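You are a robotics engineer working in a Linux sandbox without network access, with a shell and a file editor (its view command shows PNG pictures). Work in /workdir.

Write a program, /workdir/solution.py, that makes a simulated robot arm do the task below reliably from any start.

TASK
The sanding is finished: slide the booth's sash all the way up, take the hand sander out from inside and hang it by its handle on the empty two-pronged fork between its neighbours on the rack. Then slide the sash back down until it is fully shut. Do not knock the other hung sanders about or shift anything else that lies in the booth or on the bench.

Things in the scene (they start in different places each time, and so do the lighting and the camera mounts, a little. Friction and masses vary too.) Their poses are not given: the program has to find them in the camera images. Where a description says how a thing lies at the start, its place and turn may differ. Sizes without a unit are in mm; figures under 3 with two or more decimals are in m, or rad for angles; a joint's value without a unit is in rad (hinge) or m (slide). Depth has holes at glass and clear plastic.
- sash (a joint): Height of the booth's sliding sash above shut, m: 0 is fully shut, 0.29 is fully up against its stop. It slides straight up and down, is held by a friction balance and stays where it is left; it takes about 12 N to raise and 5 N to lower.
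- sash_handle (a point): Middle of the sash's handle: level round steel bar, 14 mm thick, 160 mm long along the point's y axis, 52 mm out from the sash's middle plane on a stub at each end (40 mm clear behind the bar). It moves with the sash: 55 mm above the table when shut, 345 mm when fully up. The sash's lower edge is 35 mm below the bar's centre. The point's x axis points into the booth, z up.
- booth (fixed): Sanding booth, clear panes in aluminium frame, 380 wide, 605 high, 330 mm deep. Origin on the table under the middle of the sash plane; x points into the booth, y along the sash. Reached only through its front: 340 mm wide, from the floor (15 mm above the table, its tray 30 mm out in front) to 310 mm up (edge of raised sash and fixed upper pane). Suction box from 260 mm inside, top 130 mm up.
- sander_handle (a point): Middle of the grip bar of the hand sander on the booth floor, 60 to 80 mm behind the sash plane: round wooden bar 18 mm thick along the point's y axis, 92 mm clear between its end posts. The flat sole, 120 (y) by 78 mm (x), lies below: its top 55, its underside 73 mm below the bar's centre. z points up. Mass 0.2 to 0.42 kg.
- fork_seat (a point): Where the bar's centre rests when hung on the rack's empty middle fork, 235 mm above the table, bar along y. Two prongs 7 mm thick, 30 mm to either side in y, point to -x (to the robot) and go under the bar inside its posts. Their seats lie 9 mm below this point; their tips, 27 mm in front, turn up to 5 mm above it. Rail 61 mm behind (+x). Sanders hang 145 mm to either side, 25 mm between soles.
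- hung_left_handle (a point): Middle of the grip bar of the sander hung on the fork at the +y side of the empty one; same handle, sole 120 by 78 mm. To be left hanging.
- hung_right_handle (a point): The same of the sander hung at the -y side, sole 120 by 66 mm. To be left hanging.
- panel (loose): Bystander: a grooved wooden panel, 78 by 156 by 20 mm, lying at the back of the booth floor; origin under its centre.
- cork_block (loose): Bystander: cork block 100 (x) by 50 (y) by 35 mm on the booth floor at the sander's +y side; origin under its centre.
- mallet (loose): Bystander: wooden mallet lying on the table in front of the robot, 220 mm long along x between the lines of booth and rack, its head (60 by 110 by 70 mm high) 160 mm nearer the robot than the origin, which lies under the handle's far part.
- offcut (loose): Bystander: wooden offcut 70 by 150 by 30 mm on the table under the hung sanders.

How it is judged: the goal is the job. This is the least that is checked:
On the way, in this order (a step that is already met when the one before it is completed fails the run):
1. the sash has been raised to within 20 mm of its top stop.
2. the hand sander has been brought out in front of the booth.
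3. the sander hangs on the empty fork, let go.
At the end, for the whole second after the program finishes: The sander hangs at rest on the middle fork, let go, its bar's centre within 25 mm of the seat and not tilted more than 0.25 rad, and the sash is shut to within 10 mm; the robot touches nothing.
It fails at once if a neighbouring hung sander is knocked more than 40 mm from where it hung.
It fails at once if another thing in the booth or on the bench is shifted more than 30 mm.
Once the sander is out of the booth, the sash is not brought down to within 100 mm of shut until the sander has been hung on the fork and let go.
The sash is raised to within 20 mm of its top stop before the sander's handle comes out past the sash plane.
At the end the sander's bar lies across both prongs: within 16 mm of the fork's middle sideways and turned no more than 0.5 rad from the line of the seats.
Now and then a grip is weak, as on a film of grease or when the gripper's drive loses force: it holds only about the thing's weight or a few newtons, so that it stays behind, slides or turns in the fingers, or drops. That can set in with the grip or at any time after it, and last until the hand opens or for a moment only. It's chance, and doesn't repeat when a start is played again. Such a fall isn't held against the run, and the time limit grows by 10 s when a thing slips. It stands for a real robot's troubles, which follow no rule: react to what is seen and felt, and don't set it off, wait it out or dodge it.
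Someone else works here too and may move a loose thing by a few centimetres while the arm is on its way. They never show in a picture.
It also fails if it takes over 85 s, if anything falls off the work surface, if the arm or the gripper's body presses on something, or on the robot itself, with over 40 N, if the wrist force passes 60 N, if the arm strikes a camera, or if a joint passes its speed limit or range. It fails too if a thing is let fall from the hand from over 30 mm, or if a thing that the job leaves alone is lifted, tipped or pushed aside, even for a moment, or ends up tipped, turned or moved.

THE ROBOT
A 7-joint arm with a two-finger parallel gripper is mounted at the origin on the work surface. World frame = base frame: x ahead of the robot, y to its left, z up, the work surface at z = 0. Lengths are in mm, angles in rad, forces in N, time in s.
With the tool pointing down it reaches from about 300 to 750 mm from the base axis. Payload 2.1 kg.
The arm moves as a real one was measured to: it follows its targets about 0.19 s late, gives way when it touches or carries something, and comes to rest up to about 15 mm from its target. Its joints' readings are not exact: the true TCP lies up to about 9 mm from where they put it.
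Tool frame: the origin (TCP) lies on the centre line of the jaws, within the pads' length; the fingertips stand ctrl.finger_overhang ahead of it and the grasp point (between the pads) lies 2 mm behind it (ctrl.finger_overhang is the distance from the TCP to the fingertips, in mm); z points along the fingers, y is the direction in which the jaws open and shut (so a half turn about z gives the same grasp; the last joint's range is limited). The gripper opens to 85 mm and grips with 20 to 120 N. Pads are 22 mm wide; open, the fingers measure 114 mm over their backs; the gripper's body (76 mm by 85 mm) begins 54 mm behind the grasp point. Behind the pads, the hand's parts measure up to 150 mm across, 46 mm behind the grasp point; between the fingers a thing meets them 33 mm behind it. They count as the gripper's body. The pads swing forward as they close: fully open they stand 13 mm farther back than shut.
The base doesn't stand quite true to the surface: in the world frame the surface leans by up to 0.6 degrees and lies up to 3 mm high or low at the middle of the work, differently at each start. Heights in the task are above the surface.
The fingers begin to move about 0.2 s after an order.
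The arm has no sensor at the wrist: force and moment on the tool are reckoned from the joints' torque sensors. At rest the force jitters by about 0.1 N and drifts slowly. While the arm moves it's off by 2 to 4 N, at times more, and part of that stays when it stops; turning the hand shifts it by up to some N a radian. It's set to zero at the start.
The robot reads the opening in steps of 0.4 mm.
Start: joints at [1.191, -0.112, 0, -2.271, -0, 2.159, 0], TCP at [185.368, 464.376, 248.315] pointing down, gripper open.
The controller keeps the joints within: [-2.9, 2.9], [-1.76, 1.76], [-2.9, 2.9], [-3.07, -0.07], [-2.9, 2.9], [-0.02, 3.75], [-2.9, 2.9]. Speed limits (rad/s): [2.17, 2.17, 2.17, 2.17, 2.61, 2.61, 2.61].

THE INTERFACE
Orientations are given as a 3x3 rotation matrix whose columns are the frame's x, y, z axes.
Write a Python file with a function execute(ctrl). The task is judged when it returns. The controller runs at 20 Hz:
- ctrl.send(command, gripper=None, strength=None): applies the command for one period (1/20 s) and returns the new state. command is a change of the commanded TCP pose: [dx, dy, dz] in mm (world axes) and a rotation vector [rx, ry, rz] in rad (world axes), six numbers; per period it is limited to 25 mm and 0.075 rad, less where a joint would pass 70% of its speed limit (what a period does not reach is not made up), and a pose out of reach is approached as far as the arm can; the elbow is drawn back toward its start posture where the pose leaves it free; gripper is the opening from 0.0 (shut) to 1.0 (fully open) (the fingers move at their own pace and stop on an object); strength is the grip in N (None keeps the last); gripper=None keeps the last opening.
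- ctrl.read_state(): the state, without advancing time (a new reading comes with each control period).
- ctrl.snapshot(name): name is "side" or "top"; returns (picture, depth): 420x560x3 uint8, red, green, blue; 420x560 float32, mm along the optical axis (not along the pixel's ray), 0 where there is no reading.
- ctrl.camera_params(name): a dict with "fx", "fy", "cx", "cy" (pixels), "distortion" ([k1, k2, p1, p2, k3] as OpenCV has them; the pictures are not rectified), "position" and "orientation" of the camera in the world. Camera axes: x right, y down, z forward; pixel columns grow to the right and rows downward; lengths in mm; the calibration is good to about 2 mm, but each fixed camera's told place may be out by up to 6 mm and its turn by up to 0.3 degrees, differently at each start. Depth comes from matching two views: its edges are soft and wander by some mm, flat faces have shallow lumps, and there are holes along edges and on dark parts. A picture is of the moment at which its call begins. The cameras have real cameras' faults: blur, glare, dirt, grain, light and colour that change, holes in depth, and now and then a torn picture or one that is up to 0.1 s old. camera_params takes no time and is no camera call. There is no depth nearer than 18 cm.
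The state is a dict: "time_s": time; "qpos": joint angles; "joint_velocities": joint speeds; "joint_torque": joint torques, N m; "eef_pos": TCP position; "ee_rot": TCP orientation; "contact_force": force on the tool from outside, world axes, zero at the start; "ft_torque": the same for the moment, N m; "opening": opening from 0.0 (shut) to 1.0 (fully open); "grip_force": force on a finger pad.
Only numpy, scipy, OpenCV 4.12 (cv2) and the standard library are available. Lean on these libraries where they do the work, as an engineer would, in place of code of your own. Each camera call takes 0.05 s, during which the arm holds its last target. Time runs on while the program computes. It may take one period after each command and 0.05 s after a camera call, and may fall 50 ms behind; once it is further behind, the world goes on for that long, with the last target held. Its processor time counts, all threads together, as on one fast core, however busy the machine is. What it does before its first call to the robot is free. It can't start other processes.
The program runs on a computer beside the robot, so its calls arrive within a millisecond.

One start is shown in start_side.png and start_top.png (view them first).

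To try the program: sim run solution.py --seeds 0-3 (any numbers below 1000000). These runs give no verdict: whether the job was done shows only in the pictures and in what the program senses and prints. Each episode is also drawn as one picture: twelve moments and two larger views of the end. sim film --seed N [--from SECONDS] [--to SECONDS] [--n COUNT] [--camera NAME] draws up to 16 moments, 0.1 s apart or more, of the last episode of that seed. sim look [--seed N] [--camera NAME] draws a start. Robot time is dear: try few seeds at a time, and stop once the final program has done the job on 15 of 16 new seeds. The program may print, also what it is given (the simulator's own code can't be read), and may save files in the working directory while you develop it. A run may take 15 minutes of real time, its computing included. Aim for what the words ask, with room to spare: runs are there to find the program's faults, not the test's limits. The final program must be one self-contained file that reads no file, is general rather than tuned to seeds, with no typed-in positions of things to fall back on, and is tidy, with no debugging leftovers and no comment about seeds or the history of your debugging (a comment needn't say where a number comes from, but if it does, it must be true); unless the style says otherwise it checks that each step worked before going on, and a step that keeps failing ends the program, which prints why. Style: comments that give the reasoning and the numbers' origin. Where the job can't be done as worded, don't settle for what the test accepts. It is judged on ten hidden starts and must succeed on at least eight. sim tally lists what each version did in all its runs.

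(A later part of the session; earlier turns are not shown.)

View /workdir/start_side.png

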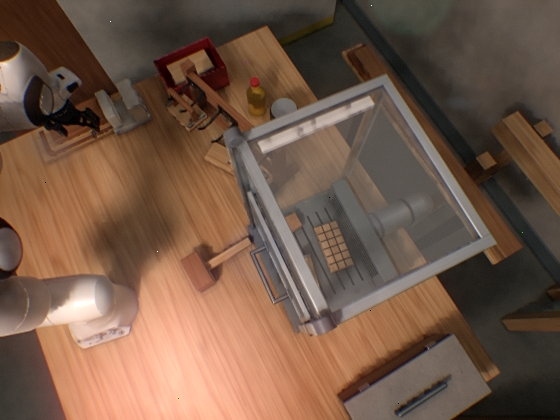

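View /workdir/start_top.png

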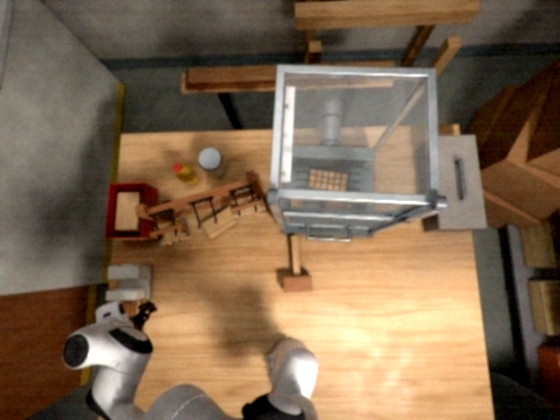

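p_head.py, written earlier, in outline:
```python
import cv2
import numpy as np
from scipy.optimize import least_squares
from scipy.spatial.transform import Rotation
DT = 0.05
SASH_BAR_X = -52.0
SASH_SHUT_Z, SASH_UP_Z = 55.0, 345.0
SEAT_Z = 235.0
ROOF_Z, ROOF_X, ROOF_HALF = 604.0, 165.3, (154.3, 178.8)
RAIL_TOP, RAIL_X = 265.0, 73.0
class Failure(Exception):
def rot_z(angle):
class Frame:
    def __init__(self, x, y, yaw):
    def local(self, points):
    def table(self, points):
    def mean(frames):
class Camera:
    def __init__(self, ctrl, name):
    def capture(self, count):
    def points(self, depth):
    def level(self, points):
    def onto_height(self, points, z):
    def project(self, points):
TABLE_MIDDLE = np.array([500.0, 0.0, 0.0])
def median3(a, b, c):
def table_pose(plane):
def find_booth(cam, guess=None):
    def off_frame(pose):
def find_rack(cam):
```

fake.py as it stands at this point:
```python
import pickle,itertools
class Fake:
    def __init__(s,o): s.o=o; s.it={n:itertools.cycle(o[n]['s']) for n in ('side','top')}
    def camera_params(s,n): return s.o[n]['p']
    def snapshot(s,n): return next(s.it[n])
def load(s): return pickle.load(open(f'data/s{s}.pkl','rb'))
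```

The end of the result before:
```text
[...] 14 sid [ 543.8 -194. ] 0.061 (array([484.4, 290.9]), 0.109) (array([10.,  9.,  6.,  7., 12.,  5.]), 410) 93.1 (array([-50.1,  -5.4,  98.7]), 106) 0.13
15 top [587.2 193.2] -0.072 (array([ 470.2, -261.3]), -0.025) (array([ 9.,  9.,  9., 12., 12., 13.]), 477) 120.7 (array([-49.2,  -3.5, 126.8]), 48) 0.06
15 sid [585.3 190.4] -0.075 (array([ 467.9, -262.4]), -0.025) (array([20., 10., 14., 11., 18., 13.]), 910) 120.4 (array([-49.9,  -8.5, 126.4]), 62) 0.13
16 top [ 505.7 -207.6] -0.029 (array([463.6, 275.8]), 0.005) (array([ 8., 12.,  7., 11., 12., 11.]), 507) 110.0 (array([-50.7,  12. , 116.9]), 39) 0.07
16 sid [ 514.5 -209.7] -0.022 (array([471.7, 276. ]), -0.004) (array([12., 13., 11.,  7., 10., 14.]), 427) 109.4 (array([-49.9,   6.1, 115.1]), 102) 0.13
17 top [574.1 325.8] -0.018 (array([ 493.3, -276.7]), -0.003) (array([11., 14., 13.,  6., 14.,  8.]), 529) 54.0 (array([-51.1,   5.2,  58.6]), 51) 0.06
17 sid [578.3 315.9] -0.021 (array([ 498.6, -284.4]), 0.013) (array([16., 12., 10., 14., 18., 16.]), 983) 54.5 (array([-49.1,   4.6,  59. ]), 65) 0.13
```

```bash
cd /workdir; cat > exp1_body.py <<'E'
import pickle,time
def hand(yaw,pitch):
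    return Rotation.from_euler('ZY',[yaw,-pitch]).as_matrix()@np.array([[0,-1,0],[-1,0,0],[0,0,-1.]])
class A:
    def __init__(s,c):
        s.c=c; s.s=c.read_state(); s.p=s.s['eef_pos'].copy(); s.R=s.s['ee_rot'].copy(); s.log=[]; s.tag=''
    def step(s,p,R,**k):
        d=np.r_[p-s.p,Rotation.from_matrix(R@s.R.T).as_rotvec()]; s.p,s.R=p,R
        s.s=s.c.send(d,**k); s.log.append((s.tag,p,R,s.s))
    def move(s,p,R,T,stop=None,**k):
        p0,R0=s.p,s.R; rv=Rotation.from_matrix(R@R0.T).as_rotvec(); n=int(T/DT)
        for i in range(1,n+1):
            u=.5-.5*np.cos(np.pi*i/n); s.step(p0+(p-p0)*u,Rotation.from_rotvec(rv*u).as_matrix()@R0,**k)
            if stop and stop(): break
    def wait(s,T,**k):
        for i in range(int(T/DT)): s.step(s.p,s.R,**k)
    def rep(s,t):
        x=s.s; print(t,round(x['time_s'],1),'err',x['eef_pos']-s.p,Rotation.from_matrix(x['ee_rot']@s.R.T).as_rotvec(),'F',x['contact_force'],'q',x['qpos'],'o',round(x['opening']*85,1),round(x['grip_force'],1))
def execute(ctrl):
    np.set_printoptions(precision=2,suppress=True,linewidth=220)
    out={}
    def shot(t,k=3): out[t]=dict(state=ctrl.read_state(),**{n:dict(p=ctrl.camera_params(n),s=[ctrl.snapshot(n) for _ in range(k)]) for n in('side','top')})
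    shot('start')
    g=None;cams=[]
    for n in('top','side'):
        cam=Camera(ctrl,n); g=cam.booth=find_booth(cam,g); cams.append(cam)
    B=Frame.mean([c.booth for c in cams]); h=np.mean([sash_bar_height(c,c.first) for c in cams])
    rot,sh=table_pose(np.mean([c.plane for c in cams],0))
    W=lambda p: rot@B.table(p)+sh
    a=A(ctrl); th=np.radians(30); R=hand(B.yaw,th); ax=R[:,2]
    bar=W([-52,0,h])
    a.move(np.array([330,300.,280]),hand(.7,.1),1.5,gripper=.5)
    if B.origin[1]<0: a.move(np.array([385,0,260.]),hand(0.,.2),1.3)
    a.move(bar-70*ax,R,1.8); a.wait(.8); a.rep('pre'); shot('pre')
    e=a.p-a.s['eef_pos']; a.move(a.p+e,R,.3); a.wait(.6); a.rep('corr'); e=a.p-a.s['eef_pos']
    a.move(bar+e+2*ax,R,1.2); a.wait(.6); a.rep('at'); print(a.s['eef_pos']-bar)
    a.wait(1,gripper=0,strength=60); a.rep('grip');print(a.s['eef_pos']-bar); shot('grip')
    a.move(a.p+rot[:,2]*(345-h-15),R,2.5); a.wait(.4); a.rep('near')
    for i in range(70):
        a.step(a.p+rot[:,2]*1.0,R)
        if i%5==0: print(a.s['eef_pos']-W([-52,0,345]),a.s['contact_force'])
        if a.s['contact_force'][2]<-27: break
    a.wait(.3); a.rep('top'); print(a.s['eef_pos']-W([-52,0,345]))
    a.move(a.s['eef_pos']+e,R,.4); a.wait(.6,gripper=.5); a.rep('open')
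    a.move(a.p-60*ax,R,.8)
    a.move(W([-150,-np.sign(B.origin[1])*0,230]),hand(B.yaw,np.radians(25)),1.3,gripper=1); a.wait(.6); a.rep('front'); shot('front')
    a.move(np.array([370,-np.sign(B.origin[1])*150,250]),hand(0,np.radians(15)),2.2); a.wait(.6); a.rep('away'); shot('away')
    out['log']=a.log
    pickle.dump(out,open('data/e1_%d.pkl'%round(B.origin[0]),'wb'))
E
cat p_head.py exp1_body.py > exp1.py; sim run exp1.py --seeds 0-3; ls data pics
```

```text
seed 0: ran (23.7 s)
  peaks (forces smoothed over 0.04 s; joint_speed as a share of its limit): {'wrist_N': 22.58, 'joint_speed': 0.48}
  printed:
    pre 4.7 err [-3.57 -4.76  0.18] [-0.16  0.03  0.3 ] F [  1.44 -15.69   1.26] q [ 0.32 -0.06  0.1  -2.54 -0.83  2.83  2.48] o 42.3 0.0
    corr 5.8 err [-3.51 -4.74  0.61] [-0.16  0.03  0.3 ] F [  1.48 -16.5    1.56] q [ 0.33 -0.04  0.1  -2.52 -0.83  2.83  2.49] o 42.3 0.0
    at 7.5 err [-2.8  -5.27  1.02] [-0.17  0.03  0.3 ] F [  2.03 -16.23   1.69] q [ 0.39  0.19 -0.03 -2.38 -1.1   2.92  2.71] o 42.3 0.0
    [ 1.7  -0.61 -1.32]
    grip 8.5 err [ 1.22 -4.28  4.55] [-0.16  0.02  0.28] F [ -0.22 -16.4    3.9 ] q [ 0.44  0.19 -0.08 -2.38 -1.1   2.92  2.74] o 16.0 51.0
    [5.73 0.37 2.21]
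    near 11.7 err [  2.4   -4.96 -31.67] [-0.14  0.05  0.27] F [  4.43 -16.95 -11.12] q [ 0.46 -0.15 -0.01 -2.33 -0.44  2.57  2.11] o 16.0 51.1
    [  6.87  -0.19 -49.02] [  4.46 -17.04 -11.07]
    [  6.9   -0.21 -47.76] [  4.68 -17.54 -11.75]
    [  6.91  -0.29 -43.12] [  3.83 -16.82 -10.9 ]
    [  6.92  -0.38 -38.01] [  4.98 -17.13 -10.56]
    [  6.93  -0.47 -33.15] [  4.15 -16.79 -10.39]
    [  6.94  -0.56 -28.29] [  4.68 -17.93 -10.35]
    [  6.95  -0.66 -23.4 ] [  3.44 -18.18 -11.21]
    [  6.96  -0.74 -18.52] [  2.26 -17.13 -10.4 ]
    [  6.96  -0.82 -13.63] [  4.4  -18.06 -11.25]
    [ 6.97 -0.92 -8.72] [  2.97 -16.86 -10.31]
    [ 6.98 -1.   -3.81] [  2.89 -17.38 -10.4 ]
    [ 6.97 -1.09  1.09] [  3.06 -18.11 -10.27]
    [6.75 0.35 4.35] [  8.01 -14.   -15.93]
    [6.78 0.4  4.47] [  8.99 -13.94 -17.92]
    top 15.4 err [  2.23  -3.86 -48.09] [-0.13  0.07  0.25] F [  8.88 -14.7  -19.87] q [ 0.41 -0.2   0.05 -2.24 -0.33  2.42  2.03] o 14.9 66.3
    [6.84 0.37 4.56]
    open 16.4 err [-2.01  0.55  0.62] [-0.14  0.04  0.28] F [  0.23 -16.46   2.09] q [ 0.39 -0.2   0.07 -2.25 -0.35  2.46  2.02] o 42.3 0.0
    front 19.1 err [-1.41 -1.05  0.45] [-0.13  0.04  0.32] F [  1.59 -16.01   0.95] q [ 0.39 -0.3   0.15 -2.63 -0.38  2.64  2.15] o 85.0 0.0
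    away 22.1 err [ 1.4   2.76 -1.15] [-0.08 -0.    0.32] F [  2.35 -15.09   1.05] q [ 0.02 -0.65 -0.48 -2.78 -0.26  2.41  1.01] o 85.0 0.0
seed 1: ran (25.0 s)
  peaks (forces smoothed over 0.04 s; joint_speed as a share of its limit): {'wrist_N': 17.2, 'joint_speed': 0.71}
  printed:
    pre 6.0 err [-8.85 13.56  9.65] [-0.14  0.04  0.3 ] F [-11.45   5.72  -1.88] q [ 1.16 -0.21 -1.45 -2.76  0.36  3.17  0.47] o 42.3 0.0
    corr 7.1 err [-10.04  12.17  10.89] [-0.15  0.04  0.29] F [-9.59  6.21 -2.54] q [ 1.39 -0.22 -1.7  -2.72  0.36  3.18  0.45] o 42.3 0.0
    at 8.8 err [-8.97 13.88 17.07] [-0.14  0.03  0.3 ] F [-10.44   6.84  -1.63] q [ 2.06 -0.41 -2.33 -2.59  0.38  3.32  0.39] o 42.3 0.4
    [2.07 1.78 4.44]
    grip 9.8 err [-1.08 17.18 22.39] [-0.14  0.02  0.28] F [-8.08  9.52  1.83] q [ 2.07 -0.41 -2.32 -2.57  0.44  3.33  0.37] o 15.6 50.0
    [9.95 5.08 9.77]
    near 13.0 err [ -3.78  19.88 -60.38] [-0.12  0.04  0.25] F [ -3.09   9.41 -14.94] q [ 0.29 -0.25 -0.58 -2.54  0.11  2.75  0.82] o 14.1 74.6
    [  7.11   7.8  -87.64] [ -2.97   9.64 -14.7 ]
    [  7.11   7.81 -85.42] [ -3.28  10.08 -14.69]
    [  7.15   7.76 -82.34] [ -3.32  10.51 -14.66]
    [  7.19   7.73 -79.1 ] [ -3.71  10.07 -16.28]
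    [  7.19   7.69 -74.89] [ -4.79  10.1  -15.14]
    [  7.19   7.63 -70.34] [ -5.65   9.94 -15.55]
    [  7.19   7.61 -65.8 ] [ -5.82  10.3  -15.84]
    [  7.2    7.56 -61.24] [ -5.5    9.94 -15.19]
    [  7.2    7.52 -56.62] [ -6.52   9.79 -15.39]
    [  7.2    7.48 -51.99] [ -6.43   9.88 -16.04]
    [  7.2    7.44 -47.32] [ -6.31   9.63 -15.89]
    [  7.2    7.41 -42.62] [ -7.2    9.96 -15.88]
    [  7.2    7.37 -37.92] [ -8.12   9.57 -14.82]
    [  7.2    7.35 -33.17] [ -7.45  10.21 -15.06]
    top 16.8 err [ -4.36  19.44 -67.94] [-0.11  0.06  0.24] F [ -7.92   9.93 -14.04] q [-0.05 -0.31 -0.24 -2.44  0.2   2.55  0.8 ] o 14.1 68.6
    [  7.21   7.3  -25.57]
    open 17.7 err [ -8.57  11.89 -35.76] [-0.14  0.03  0.29] F [-10.48   6.69  -3.67] q [-0.05 -0.24 -0.23 -2.51  0.31  2.7   0.64] o 42.3 0.0
    front 20.4 err [ -3.47  12.93 -36.85] [-0.11  0.04  0.31] F [-9.98  5.7  -2.56] q [-0.15 -0.39 -0.22 -2.83  0.28  2.78  0.56] o 85.0 0.0
    away 23.4 err [ -5.03   9.73 -36.37] [-0.06  0.01  0.33] F [-9.45  6.72 -0.9 ] q [ 0.04 -0.57  0.45 -2.83  0.27  2.53  1.49] o 85.0 0.0
seed 2: ran (23.75 s, 0.05 s of it while the program computed)
  peaks (forces smoothed over 0.04 s; joint_speed as a share of its limit): {'wrist_N': 26.54, 'joint_speed': 0.7}
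  printed:
    pre 4.7 err [-0.37 -3.67  0.17] [-0.17  0.03  0.3 ] F [-2.78 -0.02  0.52] q [ 0.04 -0.32  0.51 -2.85 -0.71  2.93  2.53] o 42.3 0.0
    corr 5.8 err [-1.15 -6.16 -0.02] [-0.17  0.02  0.3 ] F [-3.78  0.15  0.82] q [ 0.04 -0.32  0.51 -2.84 -0.73  2.93  2.55] o 42.3 0.0
    at 7.5 err [-7.43  0.8  13.91] [-0.15  0.03  0.29] F [-5.08  0.86 -1.49] q [-0.94 -0.21  1.41 -2.71 -1.04  3.1   2.84] o 42.3 0.0
    [-5.28  6.9  12.2 ]
    grip 8.5 err [-9.46  1.27 12.23] [-0.12  0.03  0.27] F [-8.65 -0.81  3.36] q [-0.94 -0.25  1.43 -2.74 -0.87  3.13  2.73] o 15.2 51.1
    [-7.3   7.37 10.52]
    near 11.7 err [ -6.    -0.96 -16.2 ] [-0.13  0.05  0.27] F [ -1.53  -0.05 -13.42] q [ 0.3  -0.53  0.28 -2.63 -0.22  2.5   2.05] o 15.2 52.7
    [ -3.76   5.24 -32.83] [ -1.02   0.15 -13.21]
    [ -3.71   5.19 -31.24] [ -0.28  -0.13 -12.95]
    [ -3.66   5.09 -27.09] [ -0.58   0.24 -13.96]
    [ -3.64   4.98 -22.21] [ -0.18  -0.63 -14.02]
    [ -3.63   4.87 -17.37] [ -0.87  -0.45 -13.54]
    [ -3.61   4.78 -12.55] [ -1.16  -0.56 -13.51]
    [-3.61  4.69 -7.73] [ -1.64  -0.51 -13.11]
    [-3.61  4.6  -2.89] [ -1.99  -0.72 -13.13]
    [-3.6   4.5   1.97] [ -0.7   -0.29 -14.46]
    [-3.6   4.41  6.84] [ -1.48  -0.54 -14.66]
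    [-3.6   4.33 11.71] [ -0.72  -0.63 -13.95]
    [-3.63  4.25 13.25] [  2.98   1.9  -19.05]
    [-3.62  4.23 13.35] [  4.95   2.85 -21.8 ]
    [-3.5   4.24 13.46] [  4.96   3.18 -23.88]
    top 15.4 err [ -5.15  -1.41 -39.71] [-0.13  0.08  0.27] F [  5.13   3.05 -25.81] q [ 0.4  -0.55  0.18 -2.52 -0.23  2.34  2.03] o 14.9 52.4
    [-3.32  4.24 13.58]
    open 16.4 err [-5.12  0.84 11.56] [-0.14  0.03  0.29] F [-3.87 -0.06 -1.91] q [ 0.42 -0.58  0.18 -2.53 -0.26  2.35  2.04] o 42.3 0.0
    front 19.1 err [-4.87 -3.71 14.92] [-0.14  0.03  0.32] F [-3.98  0.31 -0.9 ] q [ 0.53 -0.69  0.22 -2.89 -0.25  2.49  2.19] o 85.0 0.0
    away 22.1 err [-7.81  3.35 14.01] [-0.07  0.    0.33] F [-3.16 -1.07 -0.79] q [ 0.09 -0.73 -0.54 -2.77 -0.34  2.32  1.07] o 85.0 0.0
seed 3: ran (25.0 s)
  peaks (forces smoothed over 0.04 s; joint_speed as a share of its limit): {'wrist_N': 15.74, 'joint_speed': 0.71}
  printed:
    pre 6.0 err [-3.66  9.2   3.82] [-0.14  0.03  0.3 ] F [-0.42 -3.45 -1.37] q [ 0.98 -0.25 -1.37 -2.83  0.18  3.22  0.6 ] o 42.3 0.0
    corr 7.1 err [-3.55  8.99  3.89] [-0.14  0.03  0.3 ] F [-2.37 -3.85 -0.84] q [ 1.07 -0.25 -1.48 -2.81  0.2   3.22  0.55] o 42.3 0.0
    at 8.8 err [-6.3   6.33  8.17] [-0.15  0.03  0.3 ] F [-1.78 -2.54 -1.62] q [ 1.87 -0.4  -2.2  -2.67  0.41  3.38  0.36] o 42.3 0.0
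    [-1.75 -2.65  2.55]
    grip 9.8 err [ 1.21  8.51 12.81] [-0.14  0.02  0.28] F [-1.18 -1.91  2.46] q [ 1.87 -0.4  -2.18 -2.65  0.48  3.38  0.32] o 16.0 49.9
    [ 5.75 -0.47  7.19]
    near 13.0 err [  0.86   6.7  -59.46] [-0.12  0.04  0.25] F [  2.93  -3.28 -14.09] q [ 0.07 -0.35 -0.43 -2.63  0.12  2.75  0.8 ] o 14.1 70.6
    [  5.58  -2.28 -79.87] [  3.14  -2.88 -14.15]
    [  5.57  -2.27 -78.33] [  2.93  -3.1  -14.36]
    [  5.53  -2.32 -74.71] [  3.41  -2.57 -14.13]
    [  5.44  -2.36 -70.08] [  2.38  -3.16 -12.87]
    [  5.36  -2.4  -65.45] [  2.26  -2.84 -13.53]
    [  5.27  -2.44 -60.83] [  2.59  -3.31 -14.34]
    [  5.19  -2.49 -56.16] [  1.27  -3.29 -14.21]
    [  5.1   -2.54 -51.48] [  1.21  -3.87 -14.52]
    [  5.01  -2.57 -46.77] [  0.65  -4.56 -14.37]
    [  4.92  -2.63 -42.05] [  1.63  -3.72 -13.57]
    [  4.83  -2.67 -37.31] [  2.    -4.26 -14.5 ]
    [  4.74  -2.72 -32.57] [  3.27  -4.19 -12.86]
    [  4.65  -2.76 -27.81] [  1.71  -4.38 -14.16]
    [  4.56  -2.8  -23.06] [  1.    -3.86 -12.93]
    top 16.8 err [  0.5    6.06 -64.8 ] [-0.11  0.05  0.24] F [  0.01  -4.12 -14.04] q [-0.15 -0.42 -0.21 -2.52  0.18  2.54  0.8 ] o 14.1 65.2
    [  4.42  -2.86 -15.42]
    open 17.7 err [ -2.24   6.86 -32.63] [-0.14  0.03  0.29] F [-0.92 -3.14 -1.1 ] q [-0.15 -0.37 -0.21 -2.59  0.26  2.66  0.66] o 42.3 0.0
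    front 20.4 err [ -0.76   6.68 -31.38] [-0.12  0.03  0.31] F [-1.91 -2.55 -0.44] q [-0.22 -0.48 -0.21 -2.92  0.26  2.79  0.57] o 85.0 0.0
    away 23.4 err [  0.69   4.15 -33.88] [-0.06 -0.    0.33] F [-0.29 -3.57 -1.46] q [ 0.02 -0.58  0.46 -2.83  0.28  2.54  1.46] o 85.0 0.0
seed 0 drawn, picture: /workdir/pics/film_22_0.png
seed 1 drawn, picture: /workdir/pics/film_22_1.png
seed 2 drawn, picture: /workdir/pics/film_22_2.png
seed 3 drawn, picture: /workdir/pics/film_22_3.png
4 run
data:
e1_471.pkl
e1_537.pkl
e1_566.pkl
e1_580.pkl
log0.txt
log1.txt
log2.txt
log3.txt
log4.txt
log5.txt
s0.pkl
s1.pkl
s10.pkl
s11.pkl
s12.pkl
s13.pkl
s14.pkl
s15.pkl
s16.pkl
s17.pkl
s2.pkl
s3.pkl
s4.pkl
s5.pkl
s6.pkl
s7.pkl
s8.pkl
s9.pkl

pics:
all.png
film_22_0.png
film_22_1.png
film_22_2.png
film_22_3.png
plan.png
sect.png
v0.png
v1.png
v2.png
v3.png
v4.png
v5.png
```

```bash
cd /workdir; cat > v2.py <<'E'
from p_head import *; from fake import *; import glob,sys
rows=[]
for f in sorted(glob.glob('data/e1_*.pkl')):
    o=pickle.load(open(f,'rb')); g=None; row=[]
    for n in('top','side'):
        cam=Camera(Fake(o['start']),n); g=cam.booth=find_booth(cam,g)
        for t in ('start','away'):
            cam.ctrl=Fake(o[t]); im,d=cam.capture(3)
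            X,Y=np.meshgrid(np.arange(200,-100,-.7),np.arange(180,-180,-.7),indexing='ij')
            uv=cam.project(g.table(np.c_[X.ravel(),Y.ravel(),np.full(X.size,33.)])).astype(np.float32).reshape(*X.shape,2)
            w=cv2.remap(im,uv,None,cv2.INTER_CUBIC); w=np.clip(w*(200/np.percentile(w,95)),0,255).astype(np.uint8)
            row.append(w[...,::-1])
    rows.append(np.hstack(row))
cv2.imwrite('pics/w.png',np.vstack(rows))
E
python3 v2.py
```

View /workdir/pics/w.png

View /workdir/pics/film_22_1.png

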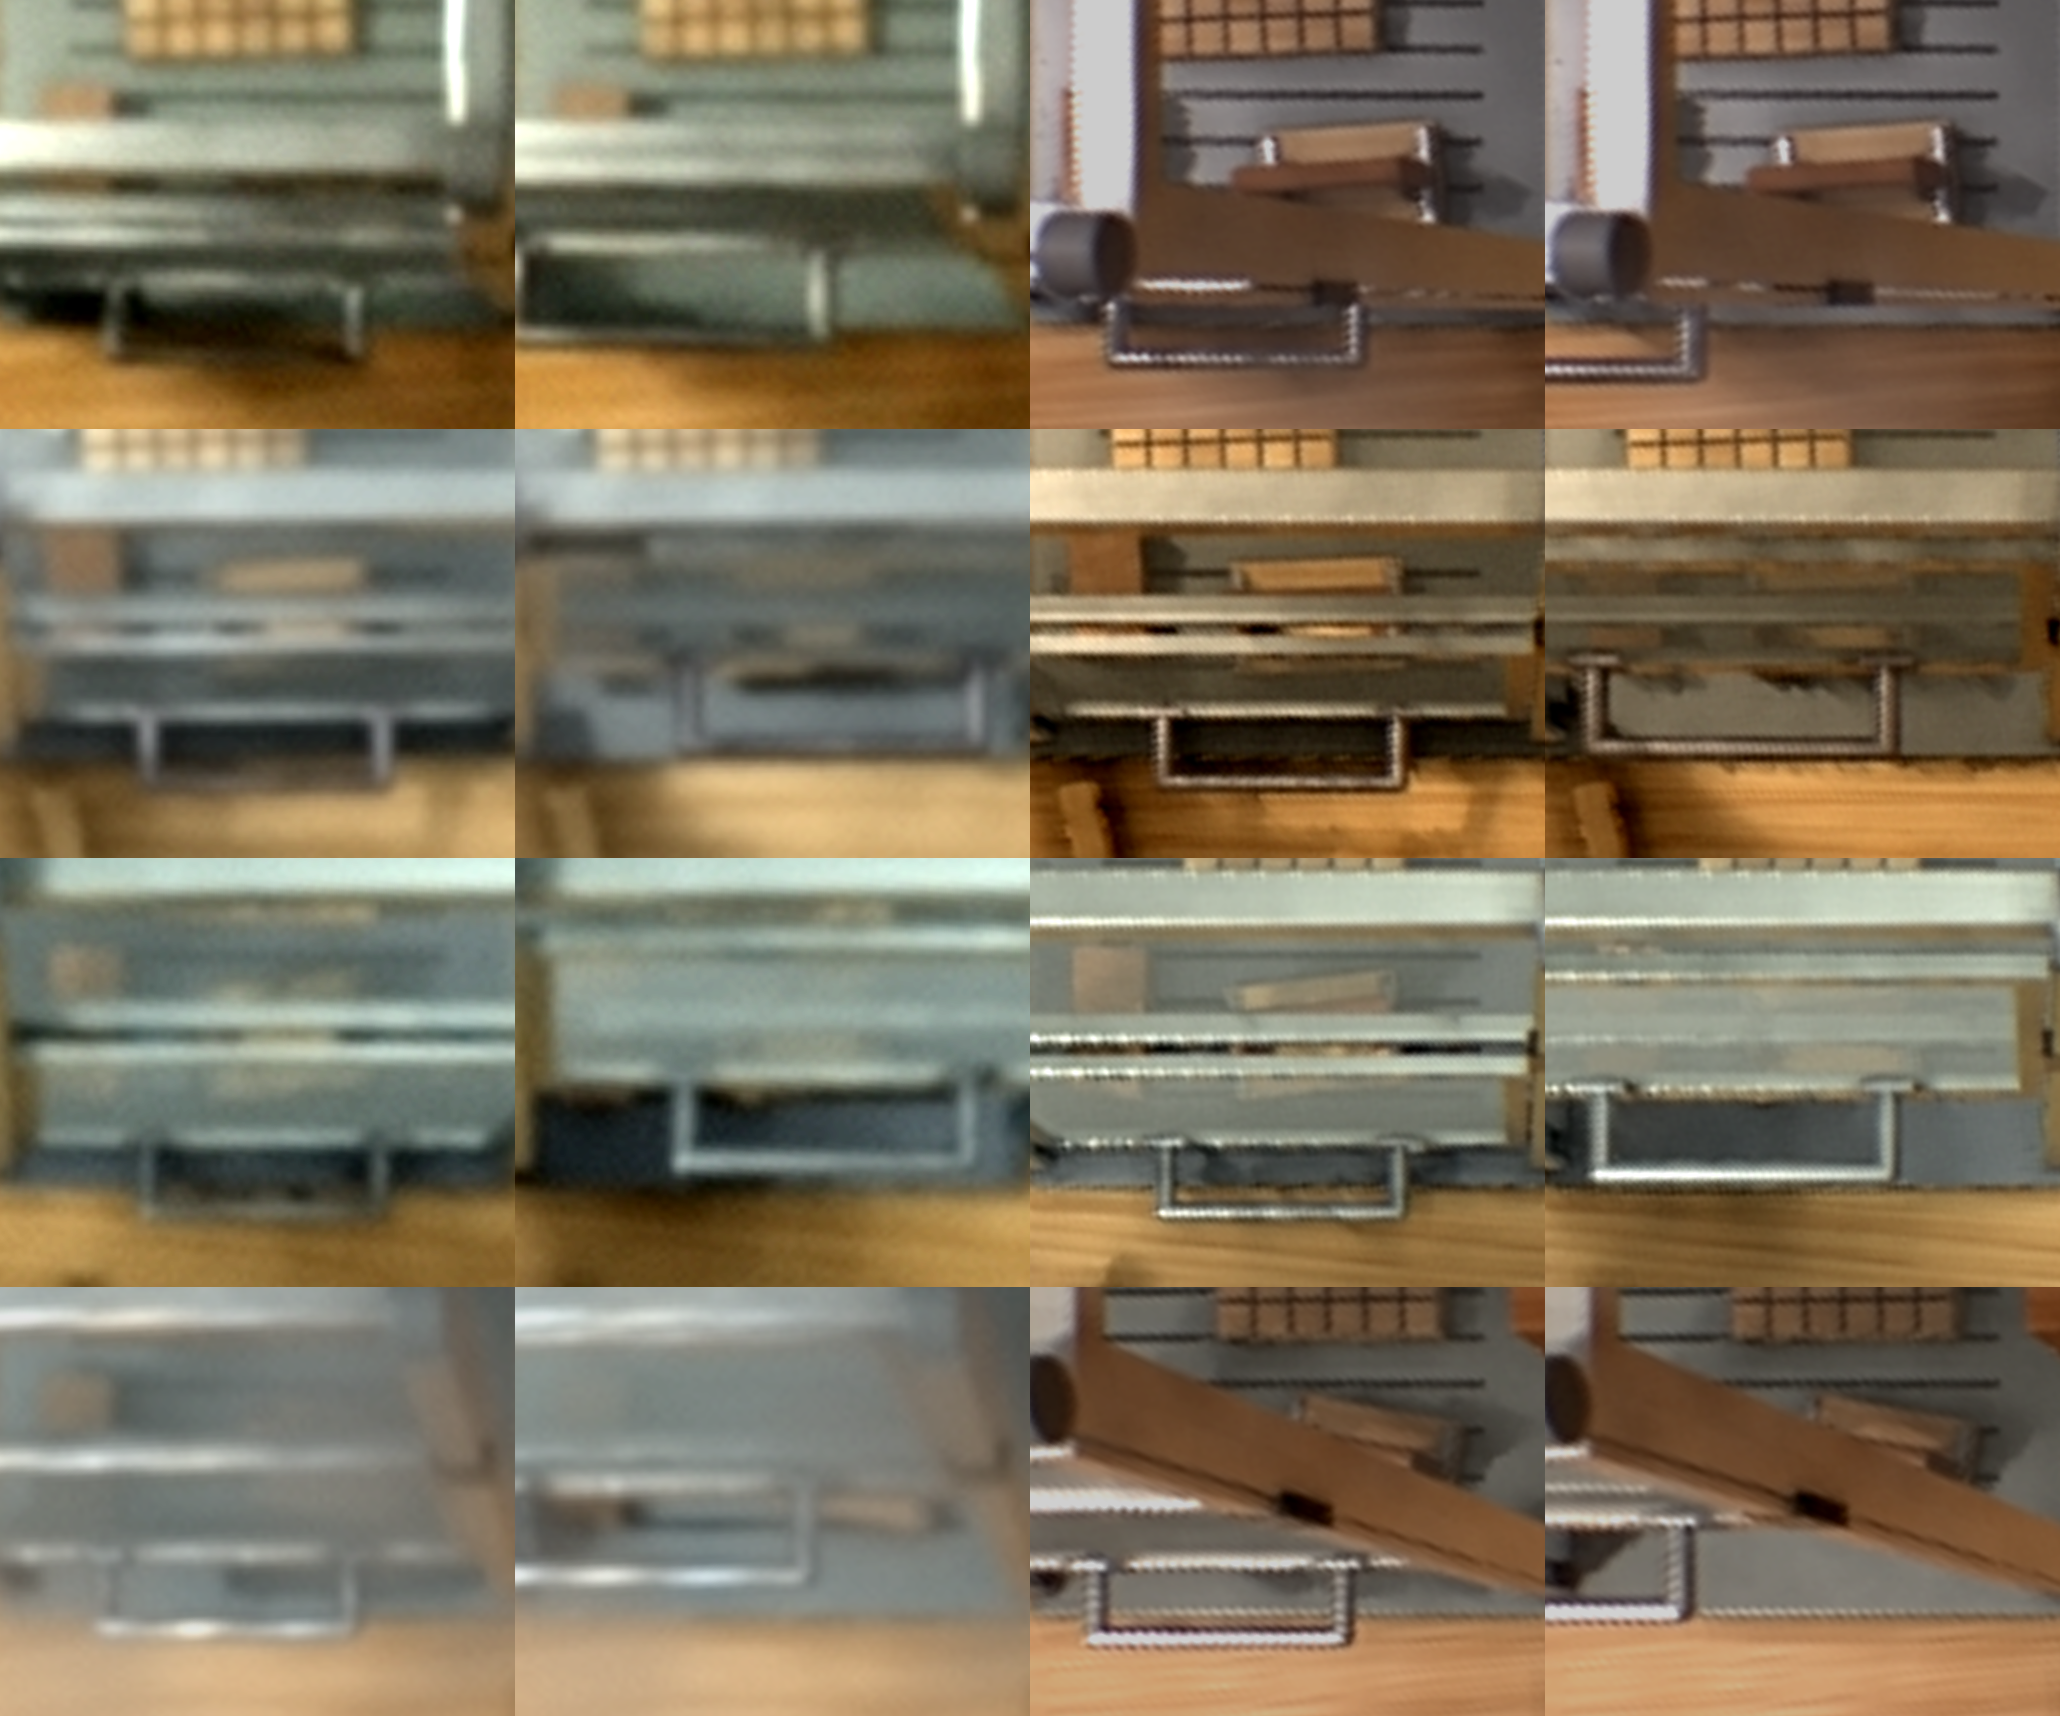

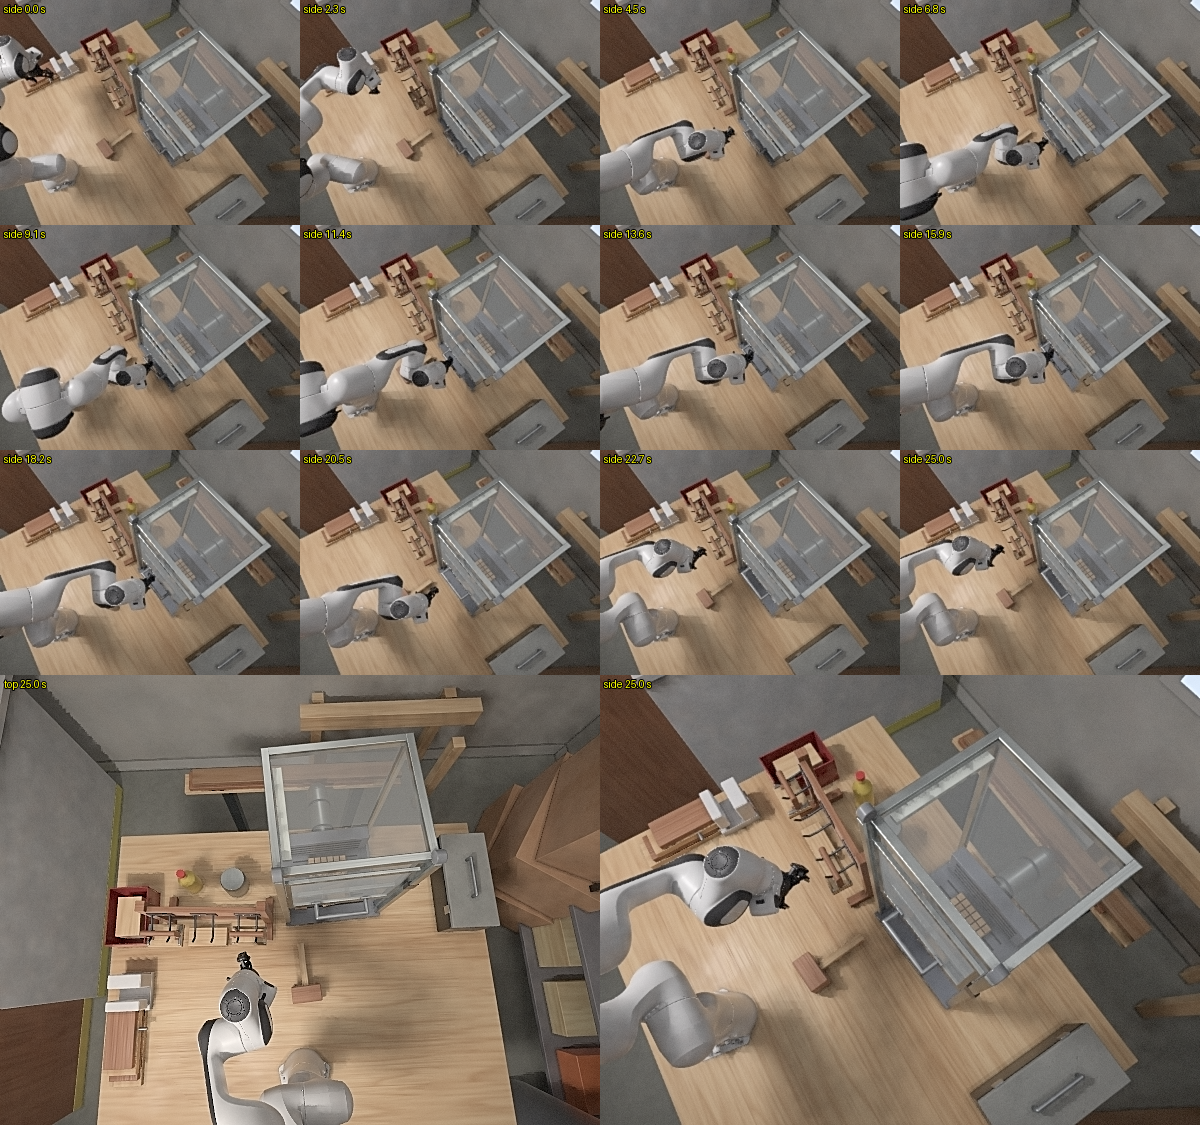

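```bash
cd /workdir; cat > v3.py <<'E'
from p_head import *; from fake import *; import glob,sys
tiles=[]
for s in range(18):
    o=load(s); g=None; row=[]
    for n in('top','side'):
        cam=Camera(Fake(o),n); g=cam.booth=find_booth(cam,g)
        im,d=cam.capture(3)
        X,Y=np.meshgrid(np.arange(170,-20,-1.1),np.arange(180,-180,-1.1),indexing='ij')
        uv=cam.project(g.table(np.c_[X.ravel(),Y.ravel(),np.full(X.size,33.)])).astype(np.float32).reshape(*X.shape,2)
        w=cv2.remap(im,uv,None,cv2.INTER_CUBIC).astype(float); w=w/np.median(w,(0,1))*110
        c=(w[...,0]-w[...,2])/(w.sum(2)+20)
        c=np.clip(c*1500+70,0,255).astype(np.uint8)
        row.append(np.vstack([np.clip(w,0,255).astype(np.uint8)[...,::-1],np.dstack([c]*3)]))
    t=np.hstack(row).copy(); cv2.putText(t,str(s),(5,20),0,.8,(0,0,255),2); tiles.append(cv2.copyMakeBorder(t,0,4,0,6,0))
cv2.imwrite('pics/w.png',np.vstack([np.hstack(tiles[i:i+3]) for i in range(0,18,3)]))
E
python3 v3.py
```

View /workdir/pics/w.png

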